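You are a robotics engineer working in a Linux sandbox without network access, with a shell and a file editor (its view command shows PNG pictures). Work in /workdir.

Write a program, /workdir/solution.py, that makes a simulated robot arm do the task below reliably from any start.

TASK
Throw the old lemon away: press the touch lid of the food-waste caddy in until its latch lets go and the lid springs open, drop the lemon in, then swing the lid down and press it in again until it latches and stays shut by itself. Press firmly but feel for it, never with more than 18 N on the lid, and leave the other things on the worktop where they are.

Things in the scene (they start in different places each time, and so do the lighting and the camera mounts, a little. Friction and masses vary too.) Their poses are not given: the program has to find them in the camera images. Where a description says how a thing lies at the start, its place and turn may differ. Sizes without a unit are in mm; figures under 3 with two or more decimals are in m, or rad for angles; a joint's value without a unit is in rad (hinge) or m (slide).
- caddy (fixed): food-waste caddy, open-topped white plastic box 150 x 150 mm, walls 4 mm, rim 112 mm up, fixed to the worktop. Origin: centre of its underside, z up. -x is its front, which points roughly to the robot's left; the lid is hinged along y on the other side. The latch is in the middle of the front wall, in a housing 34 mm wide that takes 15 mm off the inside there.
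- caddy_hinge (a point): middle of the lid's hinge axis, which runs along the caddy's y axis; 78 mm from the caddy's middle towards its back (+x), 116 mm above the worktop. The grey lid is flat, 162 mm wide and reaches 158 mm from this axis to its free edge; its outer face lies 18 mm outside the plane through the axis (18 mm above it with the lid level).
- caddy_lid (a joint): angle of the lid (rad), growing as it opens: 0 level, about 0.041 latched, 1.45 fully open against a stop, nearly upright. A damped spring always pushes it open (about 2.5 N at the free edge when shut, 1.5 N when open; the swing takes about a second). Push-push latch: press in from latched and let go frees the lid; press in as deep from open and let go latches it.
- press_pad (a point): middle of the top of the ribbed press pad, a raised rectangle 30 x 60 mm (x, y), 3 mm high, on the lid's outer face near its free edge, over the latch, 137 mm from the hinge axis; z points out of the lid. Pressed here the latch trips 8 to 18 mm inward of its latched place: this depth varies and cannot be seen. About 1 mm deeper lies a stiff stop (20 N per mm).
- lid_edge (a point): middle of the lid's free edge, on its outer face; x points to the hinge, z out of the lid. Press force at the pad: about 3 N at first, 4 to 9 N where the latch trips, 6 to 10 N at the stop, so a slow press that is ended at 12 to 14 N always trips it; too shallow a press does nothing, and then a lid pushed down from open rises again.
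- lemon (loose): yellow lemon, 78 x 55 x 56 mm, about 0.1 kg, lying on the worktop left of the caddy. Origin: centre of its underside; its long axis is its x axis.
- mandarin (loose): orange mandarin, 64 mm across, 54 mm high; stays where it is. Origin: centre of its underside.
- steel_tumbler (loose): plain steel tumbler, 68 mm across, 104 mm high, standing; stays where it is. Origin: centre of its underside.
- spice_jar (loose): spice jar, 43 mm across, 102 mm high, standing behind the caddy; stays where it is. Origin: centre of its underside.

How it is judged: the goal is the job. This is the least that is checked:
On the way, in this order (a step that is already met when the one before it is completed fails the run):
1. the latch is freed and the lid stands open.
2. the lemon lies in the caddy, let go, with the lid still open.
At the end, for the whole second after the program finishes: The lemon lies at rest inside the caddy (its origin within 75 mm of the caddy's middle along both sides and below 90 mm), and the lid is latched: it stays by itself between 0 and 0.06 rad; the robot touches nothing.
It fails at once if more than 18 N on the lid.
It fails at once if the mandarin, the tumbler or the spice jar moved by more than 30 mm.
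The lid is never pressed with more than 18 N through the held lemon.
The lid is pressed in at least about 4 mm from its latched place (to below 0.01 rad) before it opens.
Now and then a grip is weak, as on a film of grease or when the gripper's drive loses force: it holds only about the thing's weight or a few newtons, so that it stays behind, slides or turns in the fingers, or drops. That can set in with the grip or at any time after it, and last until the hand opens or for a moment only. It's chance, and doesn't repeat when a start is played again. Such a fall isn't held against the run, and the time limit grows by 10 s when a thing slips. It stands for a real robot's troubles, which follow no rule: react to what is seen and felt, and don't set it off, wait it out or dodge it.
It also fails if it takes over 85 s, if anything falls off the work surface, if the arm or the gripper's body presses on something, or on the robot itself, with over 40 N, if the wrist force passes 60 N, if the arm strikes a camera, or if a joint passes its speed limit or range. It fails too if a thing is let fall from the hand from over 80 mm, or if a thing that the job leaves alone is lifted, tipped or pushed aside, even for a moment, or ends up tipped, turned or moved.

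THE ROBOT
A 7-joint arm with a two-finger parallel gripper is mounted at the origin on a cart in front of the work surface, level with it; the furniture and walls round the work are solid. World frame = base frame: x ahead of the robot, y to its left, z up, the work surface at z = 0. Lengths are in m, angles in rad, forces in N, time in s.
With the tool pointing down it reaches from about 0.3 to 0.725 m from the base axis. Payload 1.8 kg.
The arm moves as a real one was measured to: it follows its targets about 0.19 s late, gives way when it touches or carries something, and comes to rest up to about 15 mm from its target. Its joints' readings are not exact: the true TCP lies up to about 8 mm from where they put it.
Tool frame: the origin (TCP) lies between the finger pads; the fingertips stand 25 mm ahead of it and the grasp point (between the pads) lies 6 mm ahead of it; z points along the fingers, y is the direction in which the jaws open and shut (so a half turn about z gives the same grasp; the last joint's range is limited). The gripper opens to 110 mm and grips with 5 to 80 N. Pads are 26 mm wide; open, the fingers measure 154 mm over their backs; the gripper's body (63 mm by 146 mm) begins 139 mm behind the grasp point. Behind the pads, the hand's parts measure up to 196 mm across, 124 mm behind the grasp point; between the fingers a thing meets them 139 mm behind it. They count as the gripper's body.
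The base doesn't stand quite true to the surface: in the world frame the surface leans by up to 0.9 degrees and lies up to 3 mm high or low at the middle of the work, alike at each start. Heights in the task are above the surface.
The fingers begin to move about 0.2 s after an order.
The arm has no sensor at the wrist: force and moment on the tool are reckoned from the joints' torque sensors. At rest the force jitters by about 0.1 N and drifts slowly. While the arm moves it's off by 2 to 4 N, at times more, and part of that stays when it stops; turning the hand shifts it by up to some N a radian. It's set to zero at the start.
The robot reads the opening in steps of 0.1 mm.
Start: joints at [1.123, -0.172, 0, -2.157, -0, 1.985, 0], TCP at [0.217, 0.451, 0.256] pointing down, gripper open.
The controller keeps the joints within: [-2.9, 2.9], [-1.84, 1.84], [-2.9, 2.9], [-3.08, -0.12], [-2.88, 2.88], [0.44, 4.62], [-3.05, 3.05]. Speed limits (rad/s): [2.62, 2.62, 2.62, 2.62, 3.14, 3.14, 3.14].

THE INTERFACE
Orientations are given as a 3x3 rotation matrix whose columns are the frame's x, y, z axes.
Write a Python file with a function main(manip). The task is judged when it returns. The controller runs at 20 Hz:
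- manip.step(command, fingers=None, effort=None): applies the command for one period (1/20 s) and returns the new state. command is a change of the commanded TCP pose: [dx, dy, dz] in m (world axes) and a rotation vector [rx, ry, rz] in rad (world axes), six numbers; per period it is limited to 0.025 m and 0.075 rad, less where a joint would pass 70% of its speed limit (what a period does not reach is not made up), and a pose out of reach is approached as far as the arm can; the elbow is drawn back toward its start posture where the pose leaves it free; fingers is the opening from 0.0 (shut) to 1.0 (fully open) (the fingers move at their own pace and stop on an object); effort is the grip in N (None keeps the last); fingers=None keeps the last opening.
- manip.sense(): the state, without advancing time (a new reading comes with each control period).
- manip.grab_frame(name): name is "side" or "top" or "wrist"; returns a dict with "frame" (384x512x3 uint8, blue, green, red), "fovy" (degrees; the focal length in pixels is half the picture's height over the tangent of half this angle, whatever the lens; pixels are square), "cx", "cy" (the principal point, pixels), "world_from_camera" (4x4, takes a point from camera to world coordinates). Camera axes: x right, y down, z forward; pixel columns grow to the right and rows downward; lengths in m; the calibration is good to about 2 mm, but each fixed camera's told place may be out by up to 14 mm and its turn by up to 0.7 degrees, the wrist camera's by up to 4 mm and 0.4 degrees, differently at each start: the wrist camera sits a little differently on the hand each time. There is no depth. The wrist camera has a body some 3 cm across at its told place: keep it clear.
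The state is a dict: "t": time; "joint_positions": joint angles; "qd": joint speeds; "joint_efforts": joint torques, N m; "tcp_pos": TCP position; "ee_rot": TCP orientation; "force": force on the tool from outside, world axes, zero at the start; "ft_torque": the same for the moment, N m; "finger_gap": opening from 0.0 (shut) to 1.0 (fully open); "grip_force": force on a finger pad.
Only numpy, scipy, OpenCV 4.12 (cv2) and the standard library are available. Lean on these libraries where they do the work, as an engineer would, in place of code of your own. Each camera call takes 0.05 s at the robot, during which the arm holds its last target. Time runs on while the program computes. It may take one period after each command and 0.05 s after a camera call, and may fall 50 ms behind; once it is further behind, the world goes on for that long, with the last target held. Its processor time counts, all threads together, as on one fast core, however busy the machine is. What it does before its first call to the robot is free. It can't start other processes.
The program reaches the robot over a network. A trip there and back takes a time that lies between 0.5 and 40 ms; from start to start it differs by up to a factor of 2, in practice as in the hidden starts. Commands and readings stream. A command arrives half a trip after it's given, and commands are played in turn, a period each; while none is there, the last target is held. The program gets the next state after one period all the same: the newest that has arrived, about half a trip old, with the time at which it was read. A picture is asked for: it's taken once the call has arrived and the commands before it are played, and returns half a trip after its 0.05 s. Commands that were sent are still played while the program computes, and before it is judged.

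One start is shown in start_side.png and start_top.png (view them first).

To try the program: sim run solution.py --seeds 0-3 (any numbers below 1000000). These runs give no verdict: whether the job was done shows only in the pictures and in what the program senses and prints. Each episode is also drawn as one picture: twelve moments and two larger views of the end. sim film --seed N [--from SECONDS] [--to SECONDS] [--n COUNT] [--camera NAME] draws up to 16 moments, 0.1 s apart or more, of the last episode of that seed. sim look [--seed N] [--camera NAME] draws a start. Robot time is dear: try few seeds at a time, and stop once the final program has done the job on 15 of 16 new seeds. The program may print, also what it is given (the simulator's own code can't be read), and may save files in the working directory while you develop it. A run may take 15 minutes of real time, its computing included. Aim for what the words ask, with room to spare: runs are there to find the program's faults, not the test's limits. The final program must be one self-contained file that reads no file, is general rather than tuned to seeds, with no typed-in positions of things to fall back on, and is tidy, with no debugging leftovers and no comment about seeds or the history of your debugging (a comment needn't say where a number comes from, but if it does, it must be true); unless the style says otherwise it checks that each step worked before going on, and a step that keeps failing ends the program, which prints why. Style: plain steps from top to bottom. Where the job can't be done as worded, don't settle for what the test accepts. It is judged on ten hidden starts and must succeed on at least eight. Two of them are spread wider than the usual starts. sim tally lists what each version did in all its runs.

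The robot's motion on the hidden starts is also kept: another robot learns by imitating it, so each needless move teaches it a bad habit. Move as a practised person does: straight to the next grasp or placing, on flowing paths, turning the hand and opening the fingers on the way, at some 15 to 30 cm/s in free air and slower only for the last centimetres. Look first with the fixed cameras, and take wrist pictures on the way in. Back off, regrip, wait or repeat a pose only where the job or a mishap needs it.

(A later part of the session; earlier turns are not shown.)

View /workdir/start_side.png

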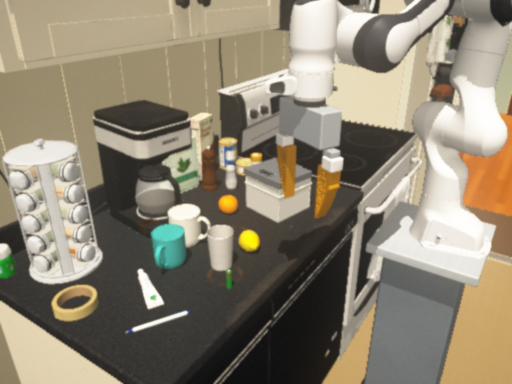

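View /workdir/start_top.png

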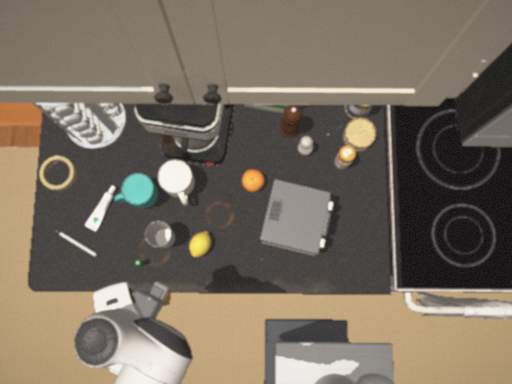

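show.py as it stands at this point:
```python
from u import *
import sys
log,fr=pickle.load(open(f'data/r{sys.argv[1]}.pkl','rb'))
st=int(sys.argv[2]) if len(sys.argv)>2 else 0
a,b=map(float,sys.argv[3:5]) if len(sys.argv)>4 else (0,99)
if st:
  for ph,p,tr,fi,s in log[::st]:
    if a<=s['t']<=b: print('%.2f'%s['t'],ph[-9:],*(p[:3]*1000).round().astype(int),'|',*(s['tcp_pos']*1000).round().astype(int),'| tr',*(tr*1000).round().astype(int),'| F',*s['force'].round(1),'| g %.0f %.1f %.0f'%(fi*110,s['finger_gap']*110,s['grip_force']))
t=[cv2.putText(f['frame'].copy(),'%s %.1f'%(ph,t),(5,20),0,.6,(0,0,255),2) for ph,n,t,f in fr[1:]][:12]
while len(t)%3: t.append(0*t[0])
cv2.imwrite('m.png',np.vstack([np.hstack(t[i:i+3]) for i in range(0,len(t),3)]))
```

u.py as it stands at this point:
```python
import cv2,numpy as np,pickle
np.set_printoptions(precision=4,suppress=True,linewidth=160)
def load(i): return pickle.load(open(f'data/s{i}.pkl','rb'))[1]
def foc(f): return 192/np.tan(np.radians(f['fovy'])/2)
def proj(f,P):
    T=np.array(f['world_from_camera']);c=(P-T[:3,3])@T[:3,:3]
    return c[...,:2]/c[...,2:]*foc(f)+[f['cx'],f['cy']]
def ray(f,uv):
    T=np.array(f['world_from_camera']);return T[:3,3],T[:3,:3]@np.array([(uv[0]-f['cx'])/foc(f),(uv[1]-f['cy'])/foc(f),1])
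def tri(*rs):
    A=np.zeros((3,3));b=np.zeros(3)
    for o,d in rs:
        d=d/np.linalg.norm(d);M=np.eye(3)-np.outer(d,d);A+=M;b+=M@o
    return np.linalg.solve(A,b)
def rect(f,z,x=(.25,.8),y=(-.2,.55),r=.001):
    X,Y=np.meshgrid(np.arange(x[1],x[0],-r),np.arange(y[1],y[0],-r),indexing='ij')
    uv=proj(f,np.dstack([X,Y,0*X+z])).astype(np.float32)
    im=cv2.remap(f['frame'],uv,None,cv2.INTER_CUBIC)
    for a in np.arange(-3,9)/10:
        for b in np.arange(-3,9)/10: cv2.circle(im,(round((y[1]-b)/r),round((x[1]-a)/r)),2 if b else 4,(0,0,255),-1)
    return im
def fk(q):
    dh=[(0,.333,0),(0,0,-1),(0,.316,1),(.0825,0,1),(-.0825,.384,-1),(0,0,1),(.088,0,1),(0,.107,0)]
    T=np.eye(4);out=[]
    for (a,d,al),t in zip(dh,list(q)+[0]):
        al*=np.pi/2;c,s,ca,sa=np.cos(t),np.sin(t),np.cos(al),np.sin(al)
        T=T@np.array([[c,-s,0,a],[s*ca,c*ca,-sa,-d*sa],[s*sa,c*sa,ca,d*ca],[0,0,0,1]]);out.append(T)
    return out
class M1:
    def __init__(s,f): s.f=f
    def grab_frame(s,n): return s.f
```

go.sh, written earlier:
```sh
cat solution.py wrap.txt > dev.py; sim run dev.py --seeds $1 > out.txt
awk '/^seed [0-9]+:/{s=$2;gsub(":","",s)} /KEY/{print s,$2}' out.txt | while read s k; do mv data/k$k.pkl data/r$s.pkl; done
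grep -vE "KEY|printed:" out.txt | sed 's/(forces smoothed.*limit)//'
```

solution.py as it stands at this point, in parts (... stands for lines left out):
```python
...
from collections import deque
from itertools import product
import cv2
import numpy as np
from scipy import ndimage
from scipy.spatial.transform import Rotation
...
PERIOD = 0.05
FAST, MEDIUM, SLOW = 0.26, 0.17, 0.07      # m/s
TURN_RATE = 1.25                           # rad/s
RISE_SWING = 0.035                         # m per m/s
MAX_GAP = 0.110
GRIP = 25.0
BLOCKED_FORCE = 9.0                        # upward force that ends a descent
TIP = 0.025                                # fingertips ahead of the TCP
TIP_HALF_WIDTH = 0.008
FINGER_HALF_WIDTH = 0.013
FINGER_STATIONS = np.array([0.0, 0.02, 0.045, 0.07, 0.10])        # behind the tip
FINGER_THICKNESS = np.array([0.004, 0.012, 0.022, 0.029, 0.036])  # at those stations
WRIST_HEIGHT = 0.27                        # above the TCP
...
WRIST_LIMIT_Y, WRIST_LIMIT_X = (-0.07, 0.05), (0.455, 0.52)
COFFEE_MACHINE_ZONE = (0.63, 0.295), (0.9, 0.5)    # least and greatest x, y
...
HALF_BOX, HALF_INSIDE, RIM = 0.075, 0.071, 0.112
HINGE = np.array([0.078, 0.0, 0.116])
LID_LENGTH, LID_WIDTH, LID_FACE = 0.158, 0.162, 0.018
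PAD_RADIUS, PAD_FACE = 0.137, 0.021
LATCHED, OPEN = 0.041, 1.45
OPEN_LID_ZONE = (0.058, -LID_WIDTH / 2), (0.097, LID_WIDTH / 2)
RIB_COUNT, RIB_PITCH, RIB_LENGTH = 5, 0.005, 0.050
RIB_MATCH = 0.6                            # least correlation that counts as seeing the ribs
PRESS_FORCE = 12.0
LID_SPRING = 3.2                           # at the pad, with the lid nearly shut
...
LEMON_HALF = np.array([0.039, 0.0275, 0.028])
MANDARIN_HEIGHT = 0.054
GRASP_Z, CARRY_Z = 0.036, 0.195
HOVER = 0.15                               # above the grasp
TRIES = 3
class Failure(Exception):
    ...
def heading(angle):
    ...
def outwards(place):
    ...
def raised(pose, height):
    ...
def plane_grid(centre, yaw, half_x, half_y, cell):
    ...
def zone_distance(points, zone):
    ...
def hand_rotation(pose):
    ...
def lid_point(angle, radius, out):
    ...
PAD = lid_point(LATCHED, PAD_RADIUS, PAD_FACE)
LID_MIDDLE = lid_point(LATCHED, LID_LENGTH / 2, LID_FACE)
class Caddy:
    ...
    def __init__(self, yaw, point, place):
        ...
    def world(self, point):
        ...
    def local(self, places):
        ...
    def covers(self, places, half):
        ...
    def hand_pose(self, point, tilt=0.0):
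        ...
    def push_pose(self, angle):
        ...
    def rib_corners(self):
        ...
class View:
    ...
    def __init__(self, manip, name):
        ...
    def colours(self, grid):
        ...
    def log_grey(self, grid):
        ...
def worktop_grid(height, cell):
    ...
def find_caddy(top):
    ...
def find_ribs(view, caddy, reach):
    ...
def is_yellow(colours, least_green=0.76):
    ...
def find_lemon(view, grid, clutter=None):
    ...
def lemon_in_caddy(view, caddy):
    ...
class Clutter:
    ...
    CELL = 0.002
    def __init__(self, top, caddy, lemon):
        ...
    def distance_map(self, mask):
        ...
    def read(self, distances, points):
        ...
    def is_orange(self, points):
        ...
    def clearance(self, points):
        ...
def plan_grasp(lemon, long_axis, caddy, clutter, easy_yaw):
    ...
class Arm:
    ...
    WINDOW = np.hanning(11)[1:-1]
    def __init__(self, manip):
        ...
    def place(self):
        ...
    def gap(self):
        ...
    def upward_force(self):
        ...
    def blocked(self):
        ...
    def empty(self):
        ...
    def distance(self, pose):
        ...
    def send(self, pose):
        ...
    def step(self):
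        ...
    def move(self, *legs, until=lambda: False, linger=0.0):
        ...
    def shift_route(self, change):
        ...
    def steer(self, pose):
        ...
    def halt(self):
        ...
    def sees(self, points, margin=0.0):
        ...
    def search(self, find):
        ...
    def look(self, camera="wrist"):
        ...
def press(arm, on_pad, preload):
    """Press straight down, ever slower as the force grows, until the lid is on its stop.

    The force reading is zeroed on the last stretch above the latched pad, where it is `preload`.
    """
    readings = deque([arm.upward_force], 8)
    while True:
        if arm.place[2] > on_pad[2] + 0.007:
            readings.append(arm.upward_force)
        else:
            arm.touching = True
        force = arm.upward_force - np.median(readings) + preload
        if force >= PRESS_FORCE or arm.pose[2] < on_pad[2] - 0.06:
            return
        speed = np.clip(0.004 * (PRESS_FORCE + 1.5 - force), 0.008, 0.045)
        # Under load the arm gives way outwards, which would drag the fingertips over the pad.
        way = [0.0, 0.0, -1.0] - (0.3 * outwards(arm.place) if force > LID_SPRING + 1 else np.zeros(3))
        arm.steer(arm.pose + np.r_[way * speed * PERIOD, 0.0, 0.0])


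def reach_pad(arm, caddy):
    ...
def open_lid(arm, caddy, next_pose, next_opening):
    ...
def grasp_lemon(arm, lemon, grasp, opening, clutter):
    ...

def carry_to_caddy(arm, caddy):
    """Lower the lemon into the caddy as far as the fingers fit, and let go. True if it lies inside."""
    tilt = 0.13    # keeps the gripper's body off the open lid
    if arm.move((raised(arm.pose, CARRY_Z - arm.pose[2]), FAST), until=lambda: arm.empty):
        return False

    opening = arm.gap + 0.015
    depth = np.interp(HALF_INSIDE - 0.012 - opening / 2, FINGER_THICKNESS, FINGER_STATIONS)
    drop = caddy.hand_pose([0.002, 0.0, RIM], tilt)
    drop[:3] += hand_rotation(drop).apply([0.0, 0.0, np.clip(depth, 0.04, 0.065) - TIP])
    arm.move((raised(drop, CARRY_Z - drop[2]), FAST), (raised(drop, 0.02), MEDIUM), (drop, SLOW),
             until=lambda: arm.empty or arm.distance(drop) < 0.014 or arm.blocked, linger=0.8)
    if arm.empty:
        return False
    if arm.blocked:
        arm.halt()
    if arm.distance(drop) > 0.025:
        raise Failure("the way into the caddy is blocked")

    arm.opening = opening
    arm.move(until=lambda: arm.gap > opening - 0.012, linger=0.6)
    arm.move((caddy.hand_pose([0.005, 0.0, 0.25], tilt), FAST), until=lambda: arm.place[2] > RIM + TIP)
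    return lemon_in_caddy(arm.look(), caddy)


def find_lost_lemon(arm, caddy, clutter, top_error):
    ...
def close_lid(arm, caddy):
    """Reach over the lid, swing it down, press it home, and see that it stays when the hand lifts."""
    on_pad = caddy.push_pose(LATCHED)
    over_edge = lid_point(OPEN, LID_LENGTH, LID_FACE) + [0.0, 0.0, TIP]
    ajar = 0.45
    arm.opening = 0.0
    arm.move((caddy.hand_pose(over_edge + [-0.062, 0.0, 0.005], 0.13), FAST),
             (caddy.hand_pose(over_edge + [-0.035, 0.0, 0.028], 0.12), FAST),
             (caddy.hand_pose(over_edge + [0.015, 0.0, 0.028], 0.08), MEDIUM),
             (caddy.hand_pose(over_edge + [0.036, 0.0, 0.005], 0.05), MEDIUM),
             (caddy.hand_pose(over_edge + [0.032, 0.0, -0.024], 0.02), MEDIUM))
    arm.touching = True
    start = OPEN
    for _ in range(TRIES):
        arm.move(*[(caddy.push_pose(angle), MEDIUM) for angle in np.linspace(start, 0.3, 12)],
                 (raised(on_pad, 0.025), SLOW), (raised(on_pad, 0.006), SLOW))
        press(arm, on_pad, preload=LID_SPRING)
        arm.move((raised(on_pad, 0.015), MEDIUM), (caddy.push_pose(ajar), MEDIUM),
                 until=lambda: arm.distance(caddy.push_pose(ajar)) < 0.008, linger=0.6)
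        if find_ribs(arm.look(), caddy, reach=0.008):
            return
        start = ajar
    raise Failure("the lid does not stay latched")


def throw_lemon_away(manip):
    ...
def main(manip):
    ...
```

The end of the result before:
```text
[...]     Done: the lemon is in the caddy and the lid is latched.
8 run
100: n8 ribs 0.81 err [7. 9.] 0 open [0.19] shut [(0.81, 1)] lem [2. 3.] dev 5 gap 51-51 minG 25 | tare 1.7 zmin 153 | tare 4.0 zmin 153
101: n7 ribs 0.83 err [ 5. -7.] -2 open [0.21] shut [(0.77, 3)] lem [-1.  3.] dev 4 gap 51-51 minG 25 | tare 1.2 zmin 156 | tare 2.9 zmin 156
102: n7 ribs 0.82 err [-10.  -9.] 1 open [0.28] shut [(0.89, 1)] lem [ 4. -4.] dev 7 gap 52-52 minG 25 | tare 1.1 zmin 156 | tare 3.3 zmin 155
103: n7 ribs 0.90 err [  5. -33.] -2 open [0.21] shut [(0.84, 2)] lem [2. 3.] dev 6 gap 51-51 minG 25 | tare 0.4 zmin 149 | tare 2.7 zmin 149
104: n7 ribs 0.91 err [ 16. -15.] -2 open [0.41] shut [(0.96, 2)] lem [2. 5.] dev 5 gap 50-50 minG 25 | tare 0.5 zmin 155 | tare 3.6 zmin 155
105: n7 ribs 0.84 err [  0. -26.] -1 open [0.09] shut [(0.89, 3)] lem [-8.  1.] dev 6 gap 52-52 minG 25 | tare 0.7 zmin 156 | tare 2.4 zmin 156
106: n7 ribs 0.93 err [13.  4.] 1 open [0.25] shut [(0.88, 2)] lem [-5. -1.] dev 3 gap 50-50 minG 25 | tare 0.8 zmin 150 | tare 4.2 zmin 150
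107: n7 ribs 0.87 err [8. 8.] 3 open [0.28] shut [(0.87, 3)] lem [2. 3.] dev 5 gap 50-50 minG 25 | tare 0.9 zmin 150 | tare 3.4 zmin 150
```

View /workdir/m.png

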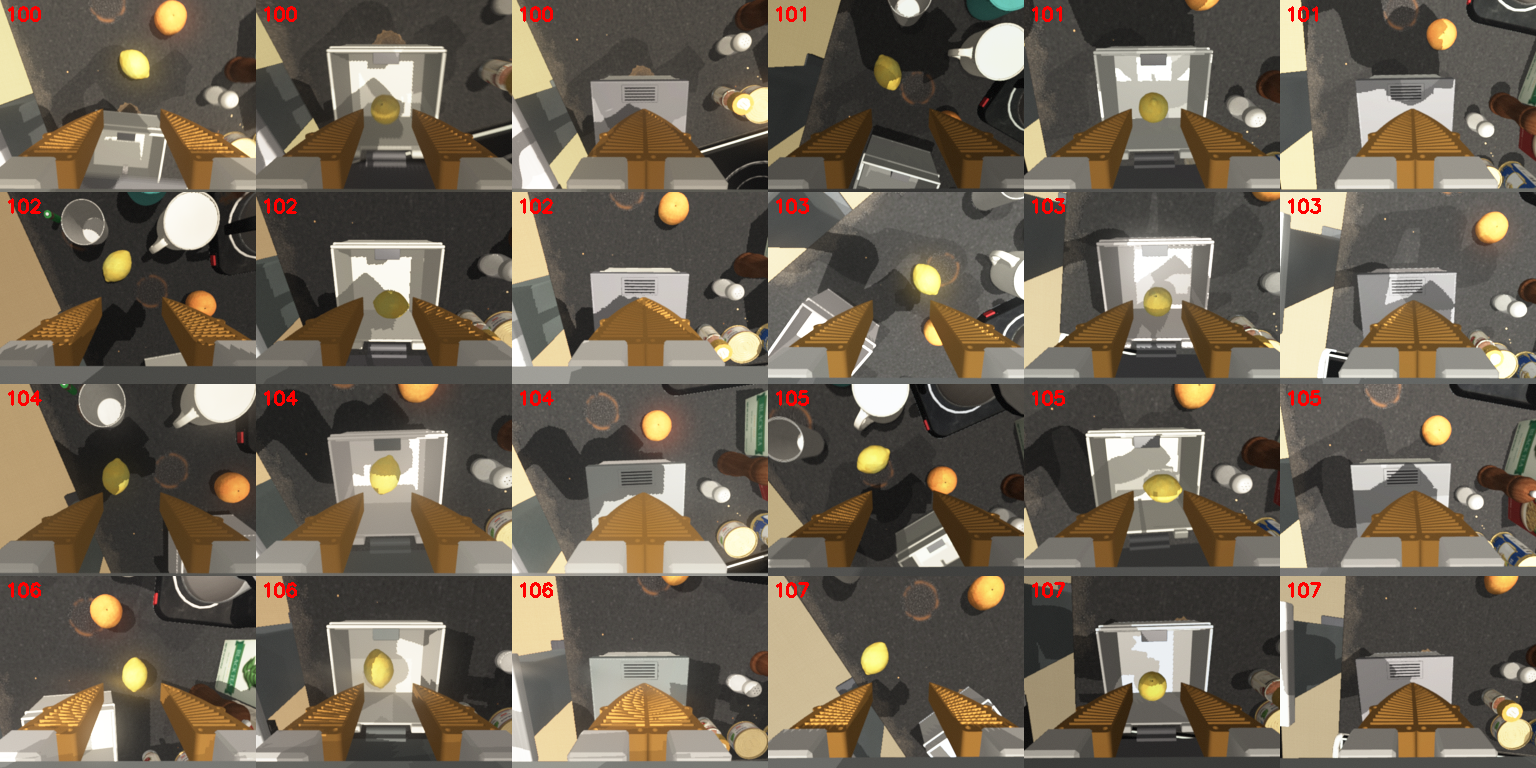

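```bash
cd /workdir; python3 show.py 100; python3 - <<'E'
from u import *
import solution as S
for sd in (100,101,107):
  log,fr=pickle.load(open(f'data/r{sd}.pkl','rb'));print([(f[0],round(f[2],1)) for f in fr])
E
sim film --seed 107 --from 10.9 --to 13.9 --n 16 --camera wrist
```

View /workdir/m.png

View /workdir/pics/part_1_12.png

```text
[('', 0), ('', 0), ('reach_pad', 2.2), ('reach_pad', 2.5), ('open_lid', 5.5), ('grasp_lemon', 5.7), ('carry_to_caddy', 11.4), ('close_lid', 16.7)]
[('', 0), ('', 0), ('reach_pad', 2.0), ('open_lid', 5.1), ('grasp_lemon', 5.6), ('carry_to_caddy', 10.9), ('close_lid', 16.3)]
[('', 0), ('', 0), ('reach_pad', 2.0), ('open_lid', 5.2), ('grasp_lemon', 5.9), ('carry_to_caddy', 11.7), ('close_lid', 17.1)]
picture: /workdir/pics/part_2_107.png
```

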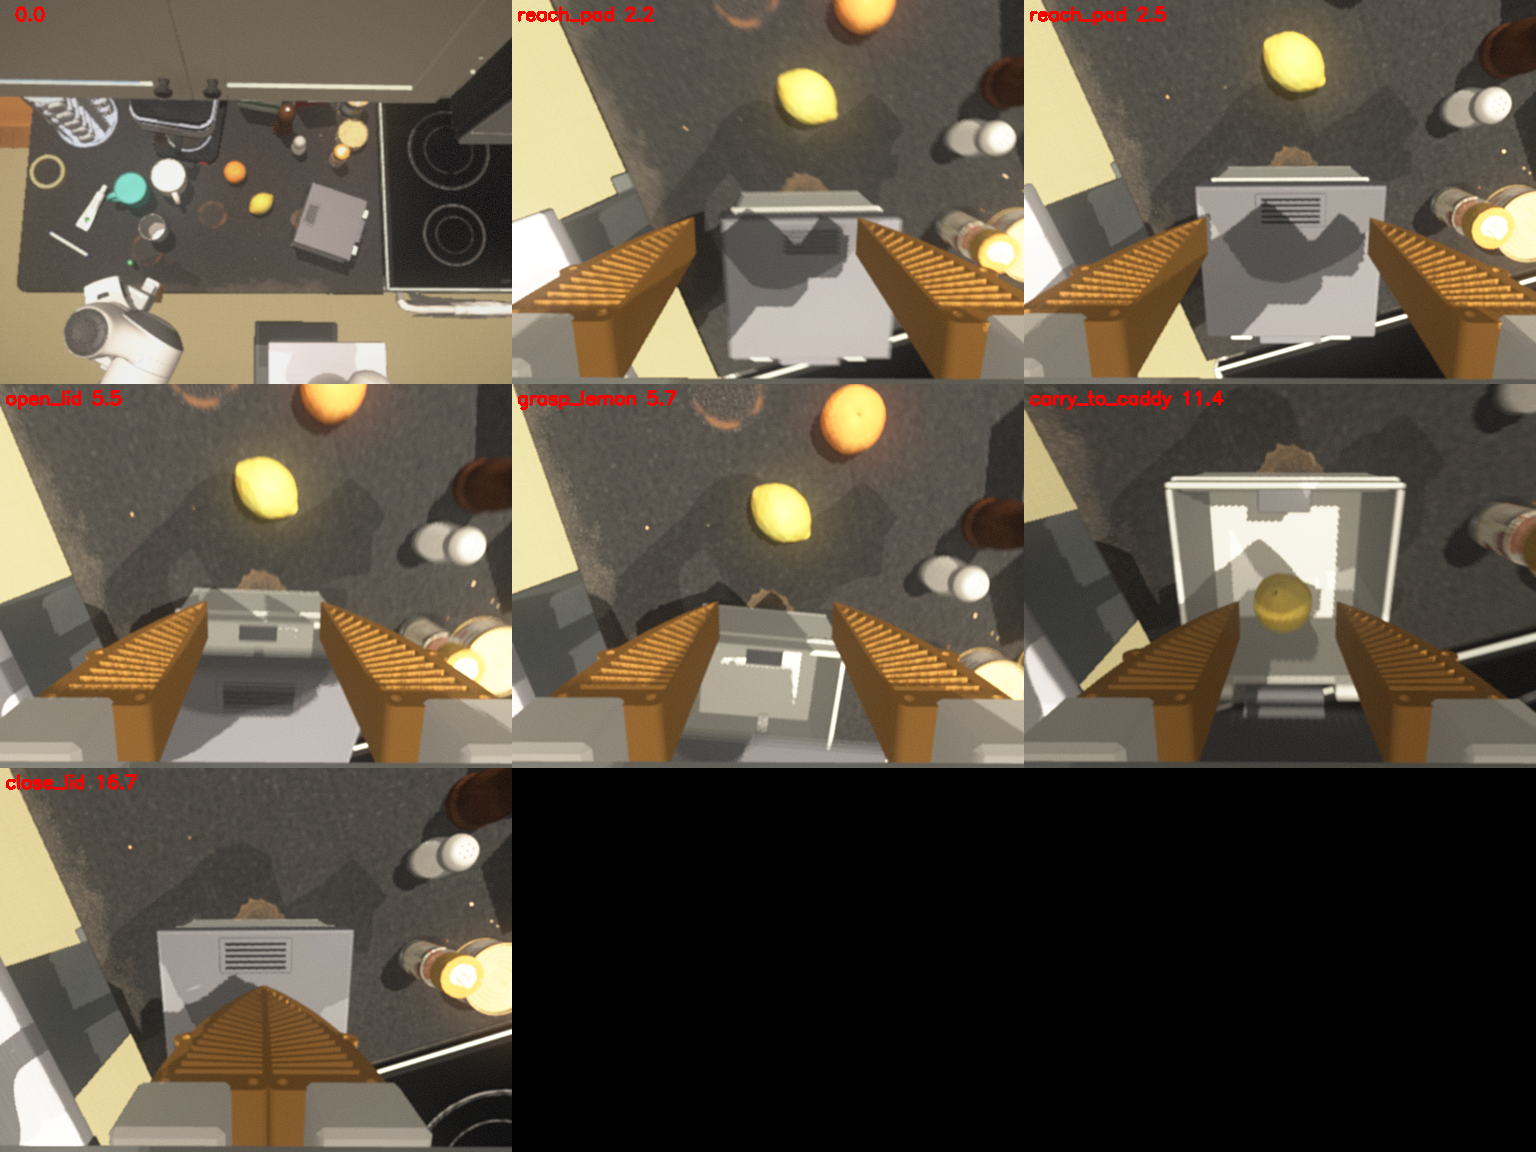

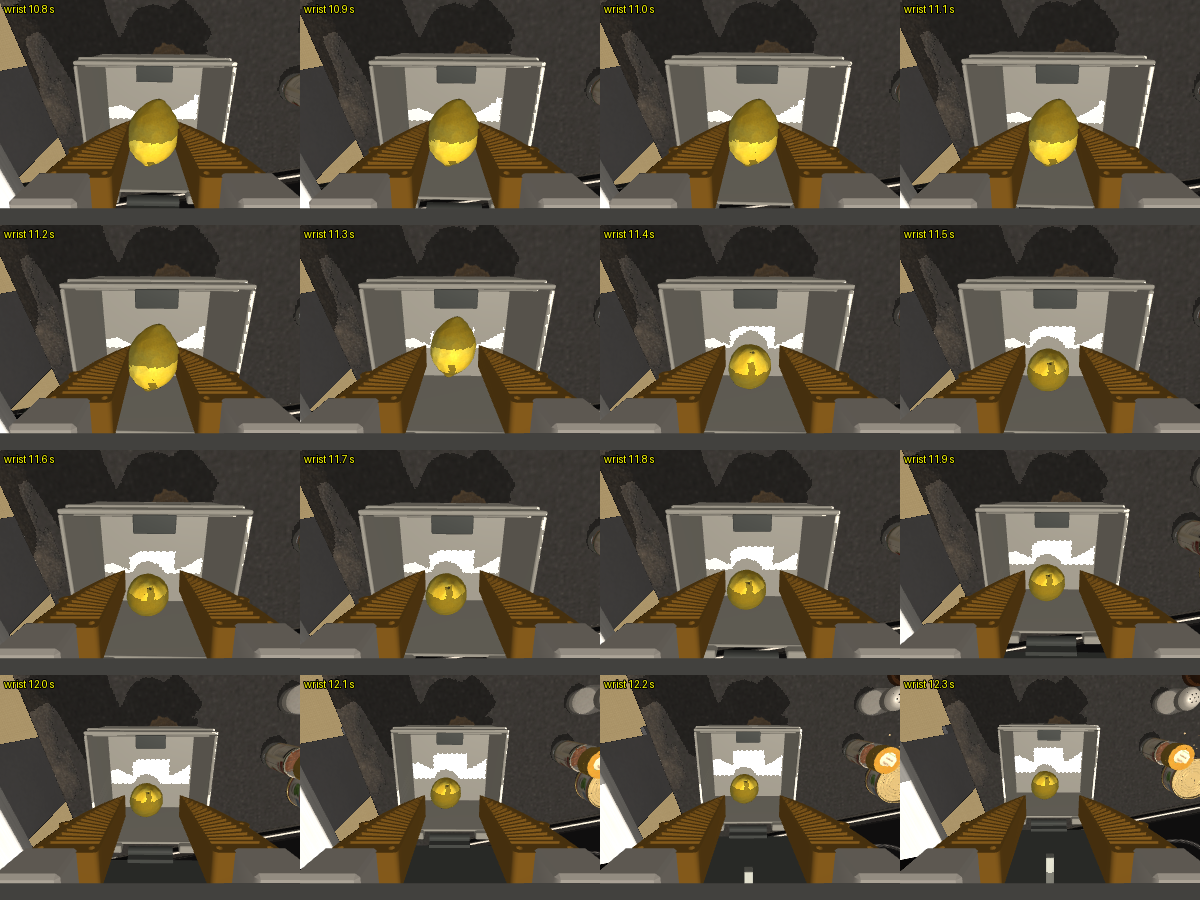

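```bash
cd /workdir; python3 - <<'E'
s=open('solution.py').read()
def rep(a,b):
    global s
    assert s.count(a)==1,a
    s=s.replace(a,b)
rep("opening = arm.gap + 0.015","opening = arm.gap + 0.012")
rep("HALF_INSIDE - 0.012 - opening / 2","HALF_INSIDE - 0.008 - opening / 2")
rep("np.clip(depth, 0.04, 0.065)","np.clip(depth, 0.045, 0.085)")
rep("arm.gap > opening - 0.012, linger","arm.gap > opening - 0.009, linger")
rep("arm.distance(drop) < 0.014","arm.distance(drop) < 0.012")
rep("if find_ribs(arm.look(), caddy, reach=0.008):","if arm.search(lambda view: find_ribs(view, caddy, reach=0.008)):")
rep('''        if force >= PRESS_FORCE or arm.pose[2] < on_pad[2] - 0.06:
            return
''','''        if force >= PRESS_FORCE:
            return
        if arm.pose[2] < on_pad[2] - 0.075:
            raise Failure("the lid's stop is not felt")
''')
open('solution.py','w').write(s)
E
bash go.sh 2,12,100,107 | grep -v drawn; python3 summ.py 2 12 100 107; for s in 2 100; do python3 show.py $s 3 | grep -E "asp_lemon|_to_caddy" | cut -c1-110; done;  python3 summ.py 2 12 100 107 >/dev/null
```

View /workdir/m.png

```text
seed 2: ran (20.27 s)
  peaks : {'wrist_N': 13.17, 'joint_speed': 0.3}
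    Done: the lemon is in the caddy and the lid is latched.
seed 12: ran (18.97 s)
  peaks : {'wrist_N': 14.68, 'joint_speed': 0.25}
    Done: the lemon is in the caddy and the lid is latched.
seed 100: ran (18.47 s)
  peaks : {'wrist_N': 13.77, 'joint_speed': 0.32}
    Done: the lemon is in the caddy and the lid is latched.
seed 107: ran (18.83 s)
  peaks : {'wrist_N': 12.65, 'joint_speed': 0.49}
    Done: the lemon is in the caddy and the lid is latched.
4 run
2: n7 ribs 0.88 err [ -7. -13.] 1 open [0.22] shut [(0.88, 2)] lem [5. 3.] dev 11 gap 51-49 minG 6 | tare 0.8 zmin 149 | tare 3.8 zmin 146
12: n7 ribs 0.86 err [  8. -20.] 2 open [0.23] shut [(0.94, 2)] lem [-3.  6.] dev 6 gap 50-50 minG 25 | tare 0.8 zmin 152 | tare 3.0 zmin 152
100: n8 ribs 0.81 err [7. 9.] 0 open [0.19] shut [(0.8, 1)] lem [2. 3.] dev 5 gap 51-51 minG 25 | tare 1.7 zmin 153 | tare 3.6 zmin 153
107: n7 ribs 0.87 err [8. 8.] 3 open [0.28] shut [(0.86, 3)] lem [2. 3.] dev 5 gap 50-50 minG 25 | tare 0.9 zmin 150 | tare 3.6 zmin 150
5.77 asp_lemon 553 113 205 | 545 94 206 | tr -4 5 -2 | F 0.2 -0.7 1.5 | g 69 68.5 0
5.92 asp_lemon 555 139 203 | 545 111 205 | tr -3 5 -2 | F -1.1 -0.6 0.4 | g 69 68.6 0
6.07 asp_lemon 557 165 200 | 546 132 203 | tr -2 5 -2 | F -0.3 -1.3 0.5 | g 69 68.6 0
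6.22 asp_lemon 559 190 198 | 547 159 201 | tr 0 4 -2 | F 1.2 -0.9 0.7 | g 69 68.6 0
6.37 asp_lemon 561 216 195 | 549 185 198 | tr 1 4 -2 | F -0.4 0.5 -0.2 | g 69 68.6 0
6.52 asp_lemon 563 242 192 | 552 210 196 | tr 3 4 -2 | F -1.2 -0.4 0.1 | g 69 68.6 0
6.67 asp_lemon 565 267 190 | 555 234 193 | tr 4 4 -2 | F -0.5 0.2 -0.4 | g 69 68.6 0
6.89 asp_lemon 567 292 186 | 559 270 189 | tr 6 4 -2 | F -0.3 2.5 0.6 | g 69 68.6 0
7.04 asp_lemon 568 306 173 | 563 286 187 | tr 7 4 -2 | F -1.4 1.5 0.4 | g 69 68.6 0
7.19 asp_lemon 570 309 149 | 567 302 180 | tr 7 4 -2 | F -2.5 2.5 2.4 | g 69 68.6 0
7.34 asp_lemon 572 310 124 | 573 312 162 | tr 7 4 -2 | F -2.5 3.8 0.6 | g 69 68.6 0
7.49 asp_lemon 573 310 99 | 579 316 136 | tr 6 3 -2 | F -2.3 3.0 1.3 | g 69 68.6 0
7.64 asp_lemon 573 310 74 | 582 316 109 | tr 5 2 -2 | F -1.5 2.5 0.5 | g 69 68.6 0
7.79 asp_lemon 573 310 56 | 582 314 82 | tr 2 1 -2 | F -1.2 3.5 -0.5 | g 69 68.6 0
7.94 asp_lemon 573 310 45 | 579 312 60 | tr 0 0 -2 | F -1.1 1.6 1.1 | g 69 68.6 0
8.09 asp_lemon 573 310 38 | 575 311 46 | tr -2 -1 -2 | F -1.4 3.1 1.7 | g 69 68.6 0
8.24 asp_lemon 573 310 36 | 573 310 38 | tr -2 -1 -2 | F -2.0 2.7 0.3 | g 0 68.6 0
8.39 asp_lemon 573 310 36 | 571 309 35 | tr -2 0 -2 | F -1.0 2.4 0.6 | g 0 65.6 0
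8.54 _to_caddy 573 310 37 | 571 309 35 | tr -1 0 -1 | F -1.1 2.2 1.8 | g 0 51.2 25
8.69 _to_caddy 573 310 53 | 571 309 35 | tr 0 0 -1 | F -0.8 1.9 0.2 | g 0 51.0 7
8.84 _to_caddy 573 310 88 | 573 310 38 | tr 0 0 -1 | F -0.8 2.0 -2.4 | g 0 48.8 25
8.99 _to_caddy 573 310 127 | 576 310 58 | tr 0 0 -1 | F -1.4 2.9 -2.2 | g 0 48.8 25
9.14 _to_caddy 573 310 165 | 576 307 96 | tr 0 0 -1 | F -1.9 -0.1 -3.5 | g 0 48.8 25
9.29 _to_caddy 572 301 190 | 575 306 141 | tr -1 1 -1 | F -1.6 1.8 -1.4 | g 0 48.8 25
9.44 _to_caddy 567 272 195 | 575 303 178 | tr -1 2 -1 | F -1.4 2.7 0.3 | g 0 48.8 25
9.59 _to_caddy 561 233 195 | 576 288 195 | tr -1 2 -1 | F -1.3 5.3 0.5 | g 0 48.8 25
9.74 _to_caddy 556 195 195 | 577 254 193 | tr -1 2 -1 | F 0.0 3.8 -1.7 | g 0 48.8 25
9.89 _to_caddy 550 156 195 | 575 211 188 | tr -1 2 -1 | F -0.7 1.8 -2.8 | g 0 48.8 25
10.04 _to_caddy 544 117 195 | 568 170 187 | tr -2 2 -1 | F -0.1 3.0 -1.3 | g 0 48.8 25
10.19 _to_caddy 538 79 195 | 560 131 188 | tr -2 2 -1 | F 0.4 1.8 -1.4 | g 0 48.8 25
10.34 _to_caddy 533 40 195 | 552 94 189 | tr -2 2 -1 | F -0.5 3.3 -0.9 | g 0 48.8 25
10.49 _to_caddy 527 2 195 | 546 57 190 | tr -2 2 -1 | F -0.3 0.5 -1.4 | g 0 48.8 25
10.64 _to_caddy 522 -29 190 | 539 17 189 | tr -3 2 0 | F 1.2 1.6 -1.3 | g 0 48.8 25
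10.79 _to_caddy 521 -39 171 | 532 -18 188 | tr -5 2 1 | F -0.2 -0.4 -0.1 | g 0 48.8 25
10.94 _to_caddy 521 -39 146 | 527 -38 178 | tr -7 2 2 | F 0.4 -1.8 0.2 | g 0 48.8 25
11.09 _to_caddy 521 -39 120 | 522 -40 159 | tr -8 2 2 | F 0.7 -0.5 1.3 | g 0 48.8 25
11.24 _to_caddy 521 -39 95 | 518 -37 135 | tr -8 2 2 | F -0.8 0.1 0.9 | g 0 48.8 25
11.39 _to_caddy 521 -39 74 | 517 -35 109 | tr -7 2 2 | F -0.8 -0.1 0.3 | g 0 48.8 25
11.54 _to_caddy 521 -39 61 | 516 -36 85 | tr -6 0 2 | F -0.6 -0.4 -0.7 | g 0 48.8 25
11.69 _to_caddy 521 -39 54 | 515 -38 67 | tr -4 0 2 | F 0.5 -1.3 -0.4 | g 0 48.8 25
11.84 _to_caddy 521 -39 53 | 515 -40 57 | tr -3 -1 2 | F 1.2 0.1 -0.2 | g 61 48.8 25
11.99 _to_caddy 521 -39 53 | 515 -40 53 | tr -1 -1 2 | F 0.6 -0.2 1.1 | g 61 51.9 2
12.14 _to_caddy 520 -39 57 | 516 -39 53 | tr 0 0 2 | F 0.3 -0.1 0.7 | g 61 60.4 0
12.29 _to_caddy 520 -39 80 | 517 -39 54 | tr 1 0 2 | F 0.4 -0.5 -0.4 | g 61 60.8 0
12.44 _to_caddy 518 -38 118 | 520 -38 62 | tr 1 0 2 | F 0.7 -0.5 -2.5 | g 61 60.8 0
12.59 _to_caddy 517 -37 157 | 519 -38 89 | tr 1 0 2 | F -0.6 -1.4 -3.7 | g 61 60.8 0
12.74 _to_caddy 515 -36 196 | 519 -39 132 | tr 1 0 2 | F 0.4 0.7 -1.2 | g 61 60.8 0
5.71 asp_lemon 512 127 201 | 505 111 204 | tr -2 2 -3 | F 0.4 2.1 1.6 | g 77 77.2 0
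5.94 asp_lemon 518 141 196 | 511 124 198 | tr -2 2 -3 | F 1.9 -0.9 1.0 | g 77 77.3 0
6.09 asp_lemon 524 156 191 | 515 131 195 | tr -2 3 -2 | F 1.4 0.3 2.2 | g 77 77.3 0
6.24 asp_lemon 530 169 183 | 518 144 192 | tr -2 3 -1 | F 1.2 0.1 2.1 | g 77 77.3 0
6.39 asp_lemon 532 173 163 | 523 161 188 | tr -2 3 0 | F 1.9 1.7 1.6 | g 77 77.3 0
6.54 asp_lemon 533 174 138 | 529 173 176 | tr -1 3 0 | F 1.3 2.0 3.0 | g 77 77.3 0
6.69 asp_lemon 533 174 113 | 535 176 156 | tr -1 3 0 | F 4.1 2.9 3.3 | g 77 77.3 0
6.84 asp_lemon 533 174 87 | 537 177 129 | tr -2 2 0 | F 1.3 3.0 1.3 | g 77 77.3 0
6.99 asp_lemon 533 174 65 | 537 177 101 | tr -3 1 0 | F 3.7 2.8 2.4 | g 77 77.3 0
7.14 asp_lemon 533 174 51 | 535 177 76 | tr -4 0 0 | F 1.8 2.7 0.3 | g 77 77.3 0
7.29 asp_lemon 533 174 41 | 532 175 57 | tr -4 0 0 | F 2.3 2.6 1.4 | g 77 77.3 0
7.44 asp_lemon 533 174 37 | 530 174 46 | tr -4 -1 0 | F 2.6 2.0 1.0 | g 77 77.3 0
7.59 asp_lemon 533 174 36 | 529 173 40 | tr -3 0 0 | F 1.9 2.9 2.8 | g 0 77.3 0
7.74 asp_lemon 533 174 36 | 529 172 38 | tr -2 0 0 | F 2.9 3.0 2.0 | g 0 75.7 0
7.89 _to_caddy 533 174 36 | 530 172 38 | tr -1 0 0 | F 1.0 2.3 3.4 | g 0 50.9 25
8.04 _to_caddy 533 174 45 | 530 172 38 | tr 0 1 0 | F 0.9 2.2 3.3 | g 0 50.9 25
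8.19 _to_caddy 533 174 75 | 530 172 38 | tr 0 1 0 | F 1.6 2.2 -0.6 | g 0 50.9 25
8.34 _to_caddy 533 174 114 | 532 173 48 | tr 0 1 0 | F 2.2 2.3 -4.1 | g 0 50.9 25
8.49 _to_caddy 533 174 153 | 532 173 79 | tr 0 1 0 | F 2.5 1.7 -2.3 | g 0 50.9 25
8.64 _to_caddy 531 170 184 | 532 174 123 | tr 0 1 0 | F 2.8 4.0 -0.9 | g 0 50.9 25
8.79 _to_caddy 523 148 194 | 532 173 166 | tr 0 1 0 | F 1.8 2.9 -1.0 | g 0 50.9 25
8.94 _to_caddy 510 113 195 | 529 162 190 | tr 0 1 0 | F 2.3 6.3 1.7 | g 0 50.9 25
9.09 _to_caddy 497 76 195 | 525 136 194 | tr 0 1 0 | F 1.5 3.9 0.5 | g 0 50.9 25
9.24 _to_caddy 484 39 195 | 518 98 190 | tr 0 1 0 | F 3.7 2.9 -1.6 | g 0 50.9 25
9.39 _to_caddy 471 5 193 | 505 59 187 | tr 0 1 0 | F 2.9 2.4 -1.1 | g 0 50.9 25
9.54 _to_caddy 464 -15 181 | 491 23 188 | tr -3 2 2 | F 1.2 0.8 -0.0 | g 0 50.9 25
9.69 _to_caddy 463 -18 158 | 479 -4 185 | tr -5 3 3 | F 0.5 0.7 0.7 | g 0 50.9 25
9.84 _to_caddy 463 -18 133 | 468 -14 172 | tr -7 3 4 | F -0.6 0.6 1.7 | g 0 50.9 25
9.99 _to_caddy 463 -18 107 | 464 -14 151 | tr -7 2 4 | F -0.0 0.1 1.2 | g 0 50.9 25
10.14 _to_caddy 463 -18 84 | 461 -12 125 | tr -7 1 4 | F -0.1 0.8 0.4 | g 0 50.9 25
10.29 _to_caddy 463 -18 68 | 460 -13 99 | tr -7 0 4 | F 1.5 1.6 0.6 | g 0 50.9 25
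10.44 _to_caddy 463 -18 60 | 458 -15 79 | tr -6 -1 4 | F 0.6 -0.1 0.6 | g 0 50.9 25
10.59 _to_caddy 463 -18 57 | 457 -17 66 | tr -4 -2 4 | F 0.2 0.8 1.2 | g 0 50.9 25
10.74 _to_caddy 463 -18 56 | 457 -18 60 | tr -2 -2 4 | F 0.6 0.4 0.5 | g 63 50.9 25
10.89 _to_caddy 463 -18 56 | 458 -18 60 | tr 0 -2 4 | F -0.5 1.1 2.2 | g 63 59.2 0
11.04 _to_caddy 463 -18 61 | 458 -18 60 | tr 1 -2 3 | F -0.9 1.3 2.2 | g 63 62.6 0
11.19 _to_caddy 463 -17 84 | 459 -17 60 | tr 2 -2 3 | F -0.6 1.7 1.3 | g 63 62.9 0
11.34 _to_caddy 463 -16 121 | 463 -17 67 | tr 2 -2 3 | F 1.0 1.8 -2.5 | g 63 62.9 0
11.49 _to_caddy 464 -15 160 | 463 -17 92 | tr 2 -2 3 | F 0.9 0.7 -1.4 | g 63 62.9 0
11.64 _to_caddy 464 -15 199 | 465 -17 134 | tr 2 -2 3 | F -0.8 0.9 -0.8 | g 63 62.9 0
```

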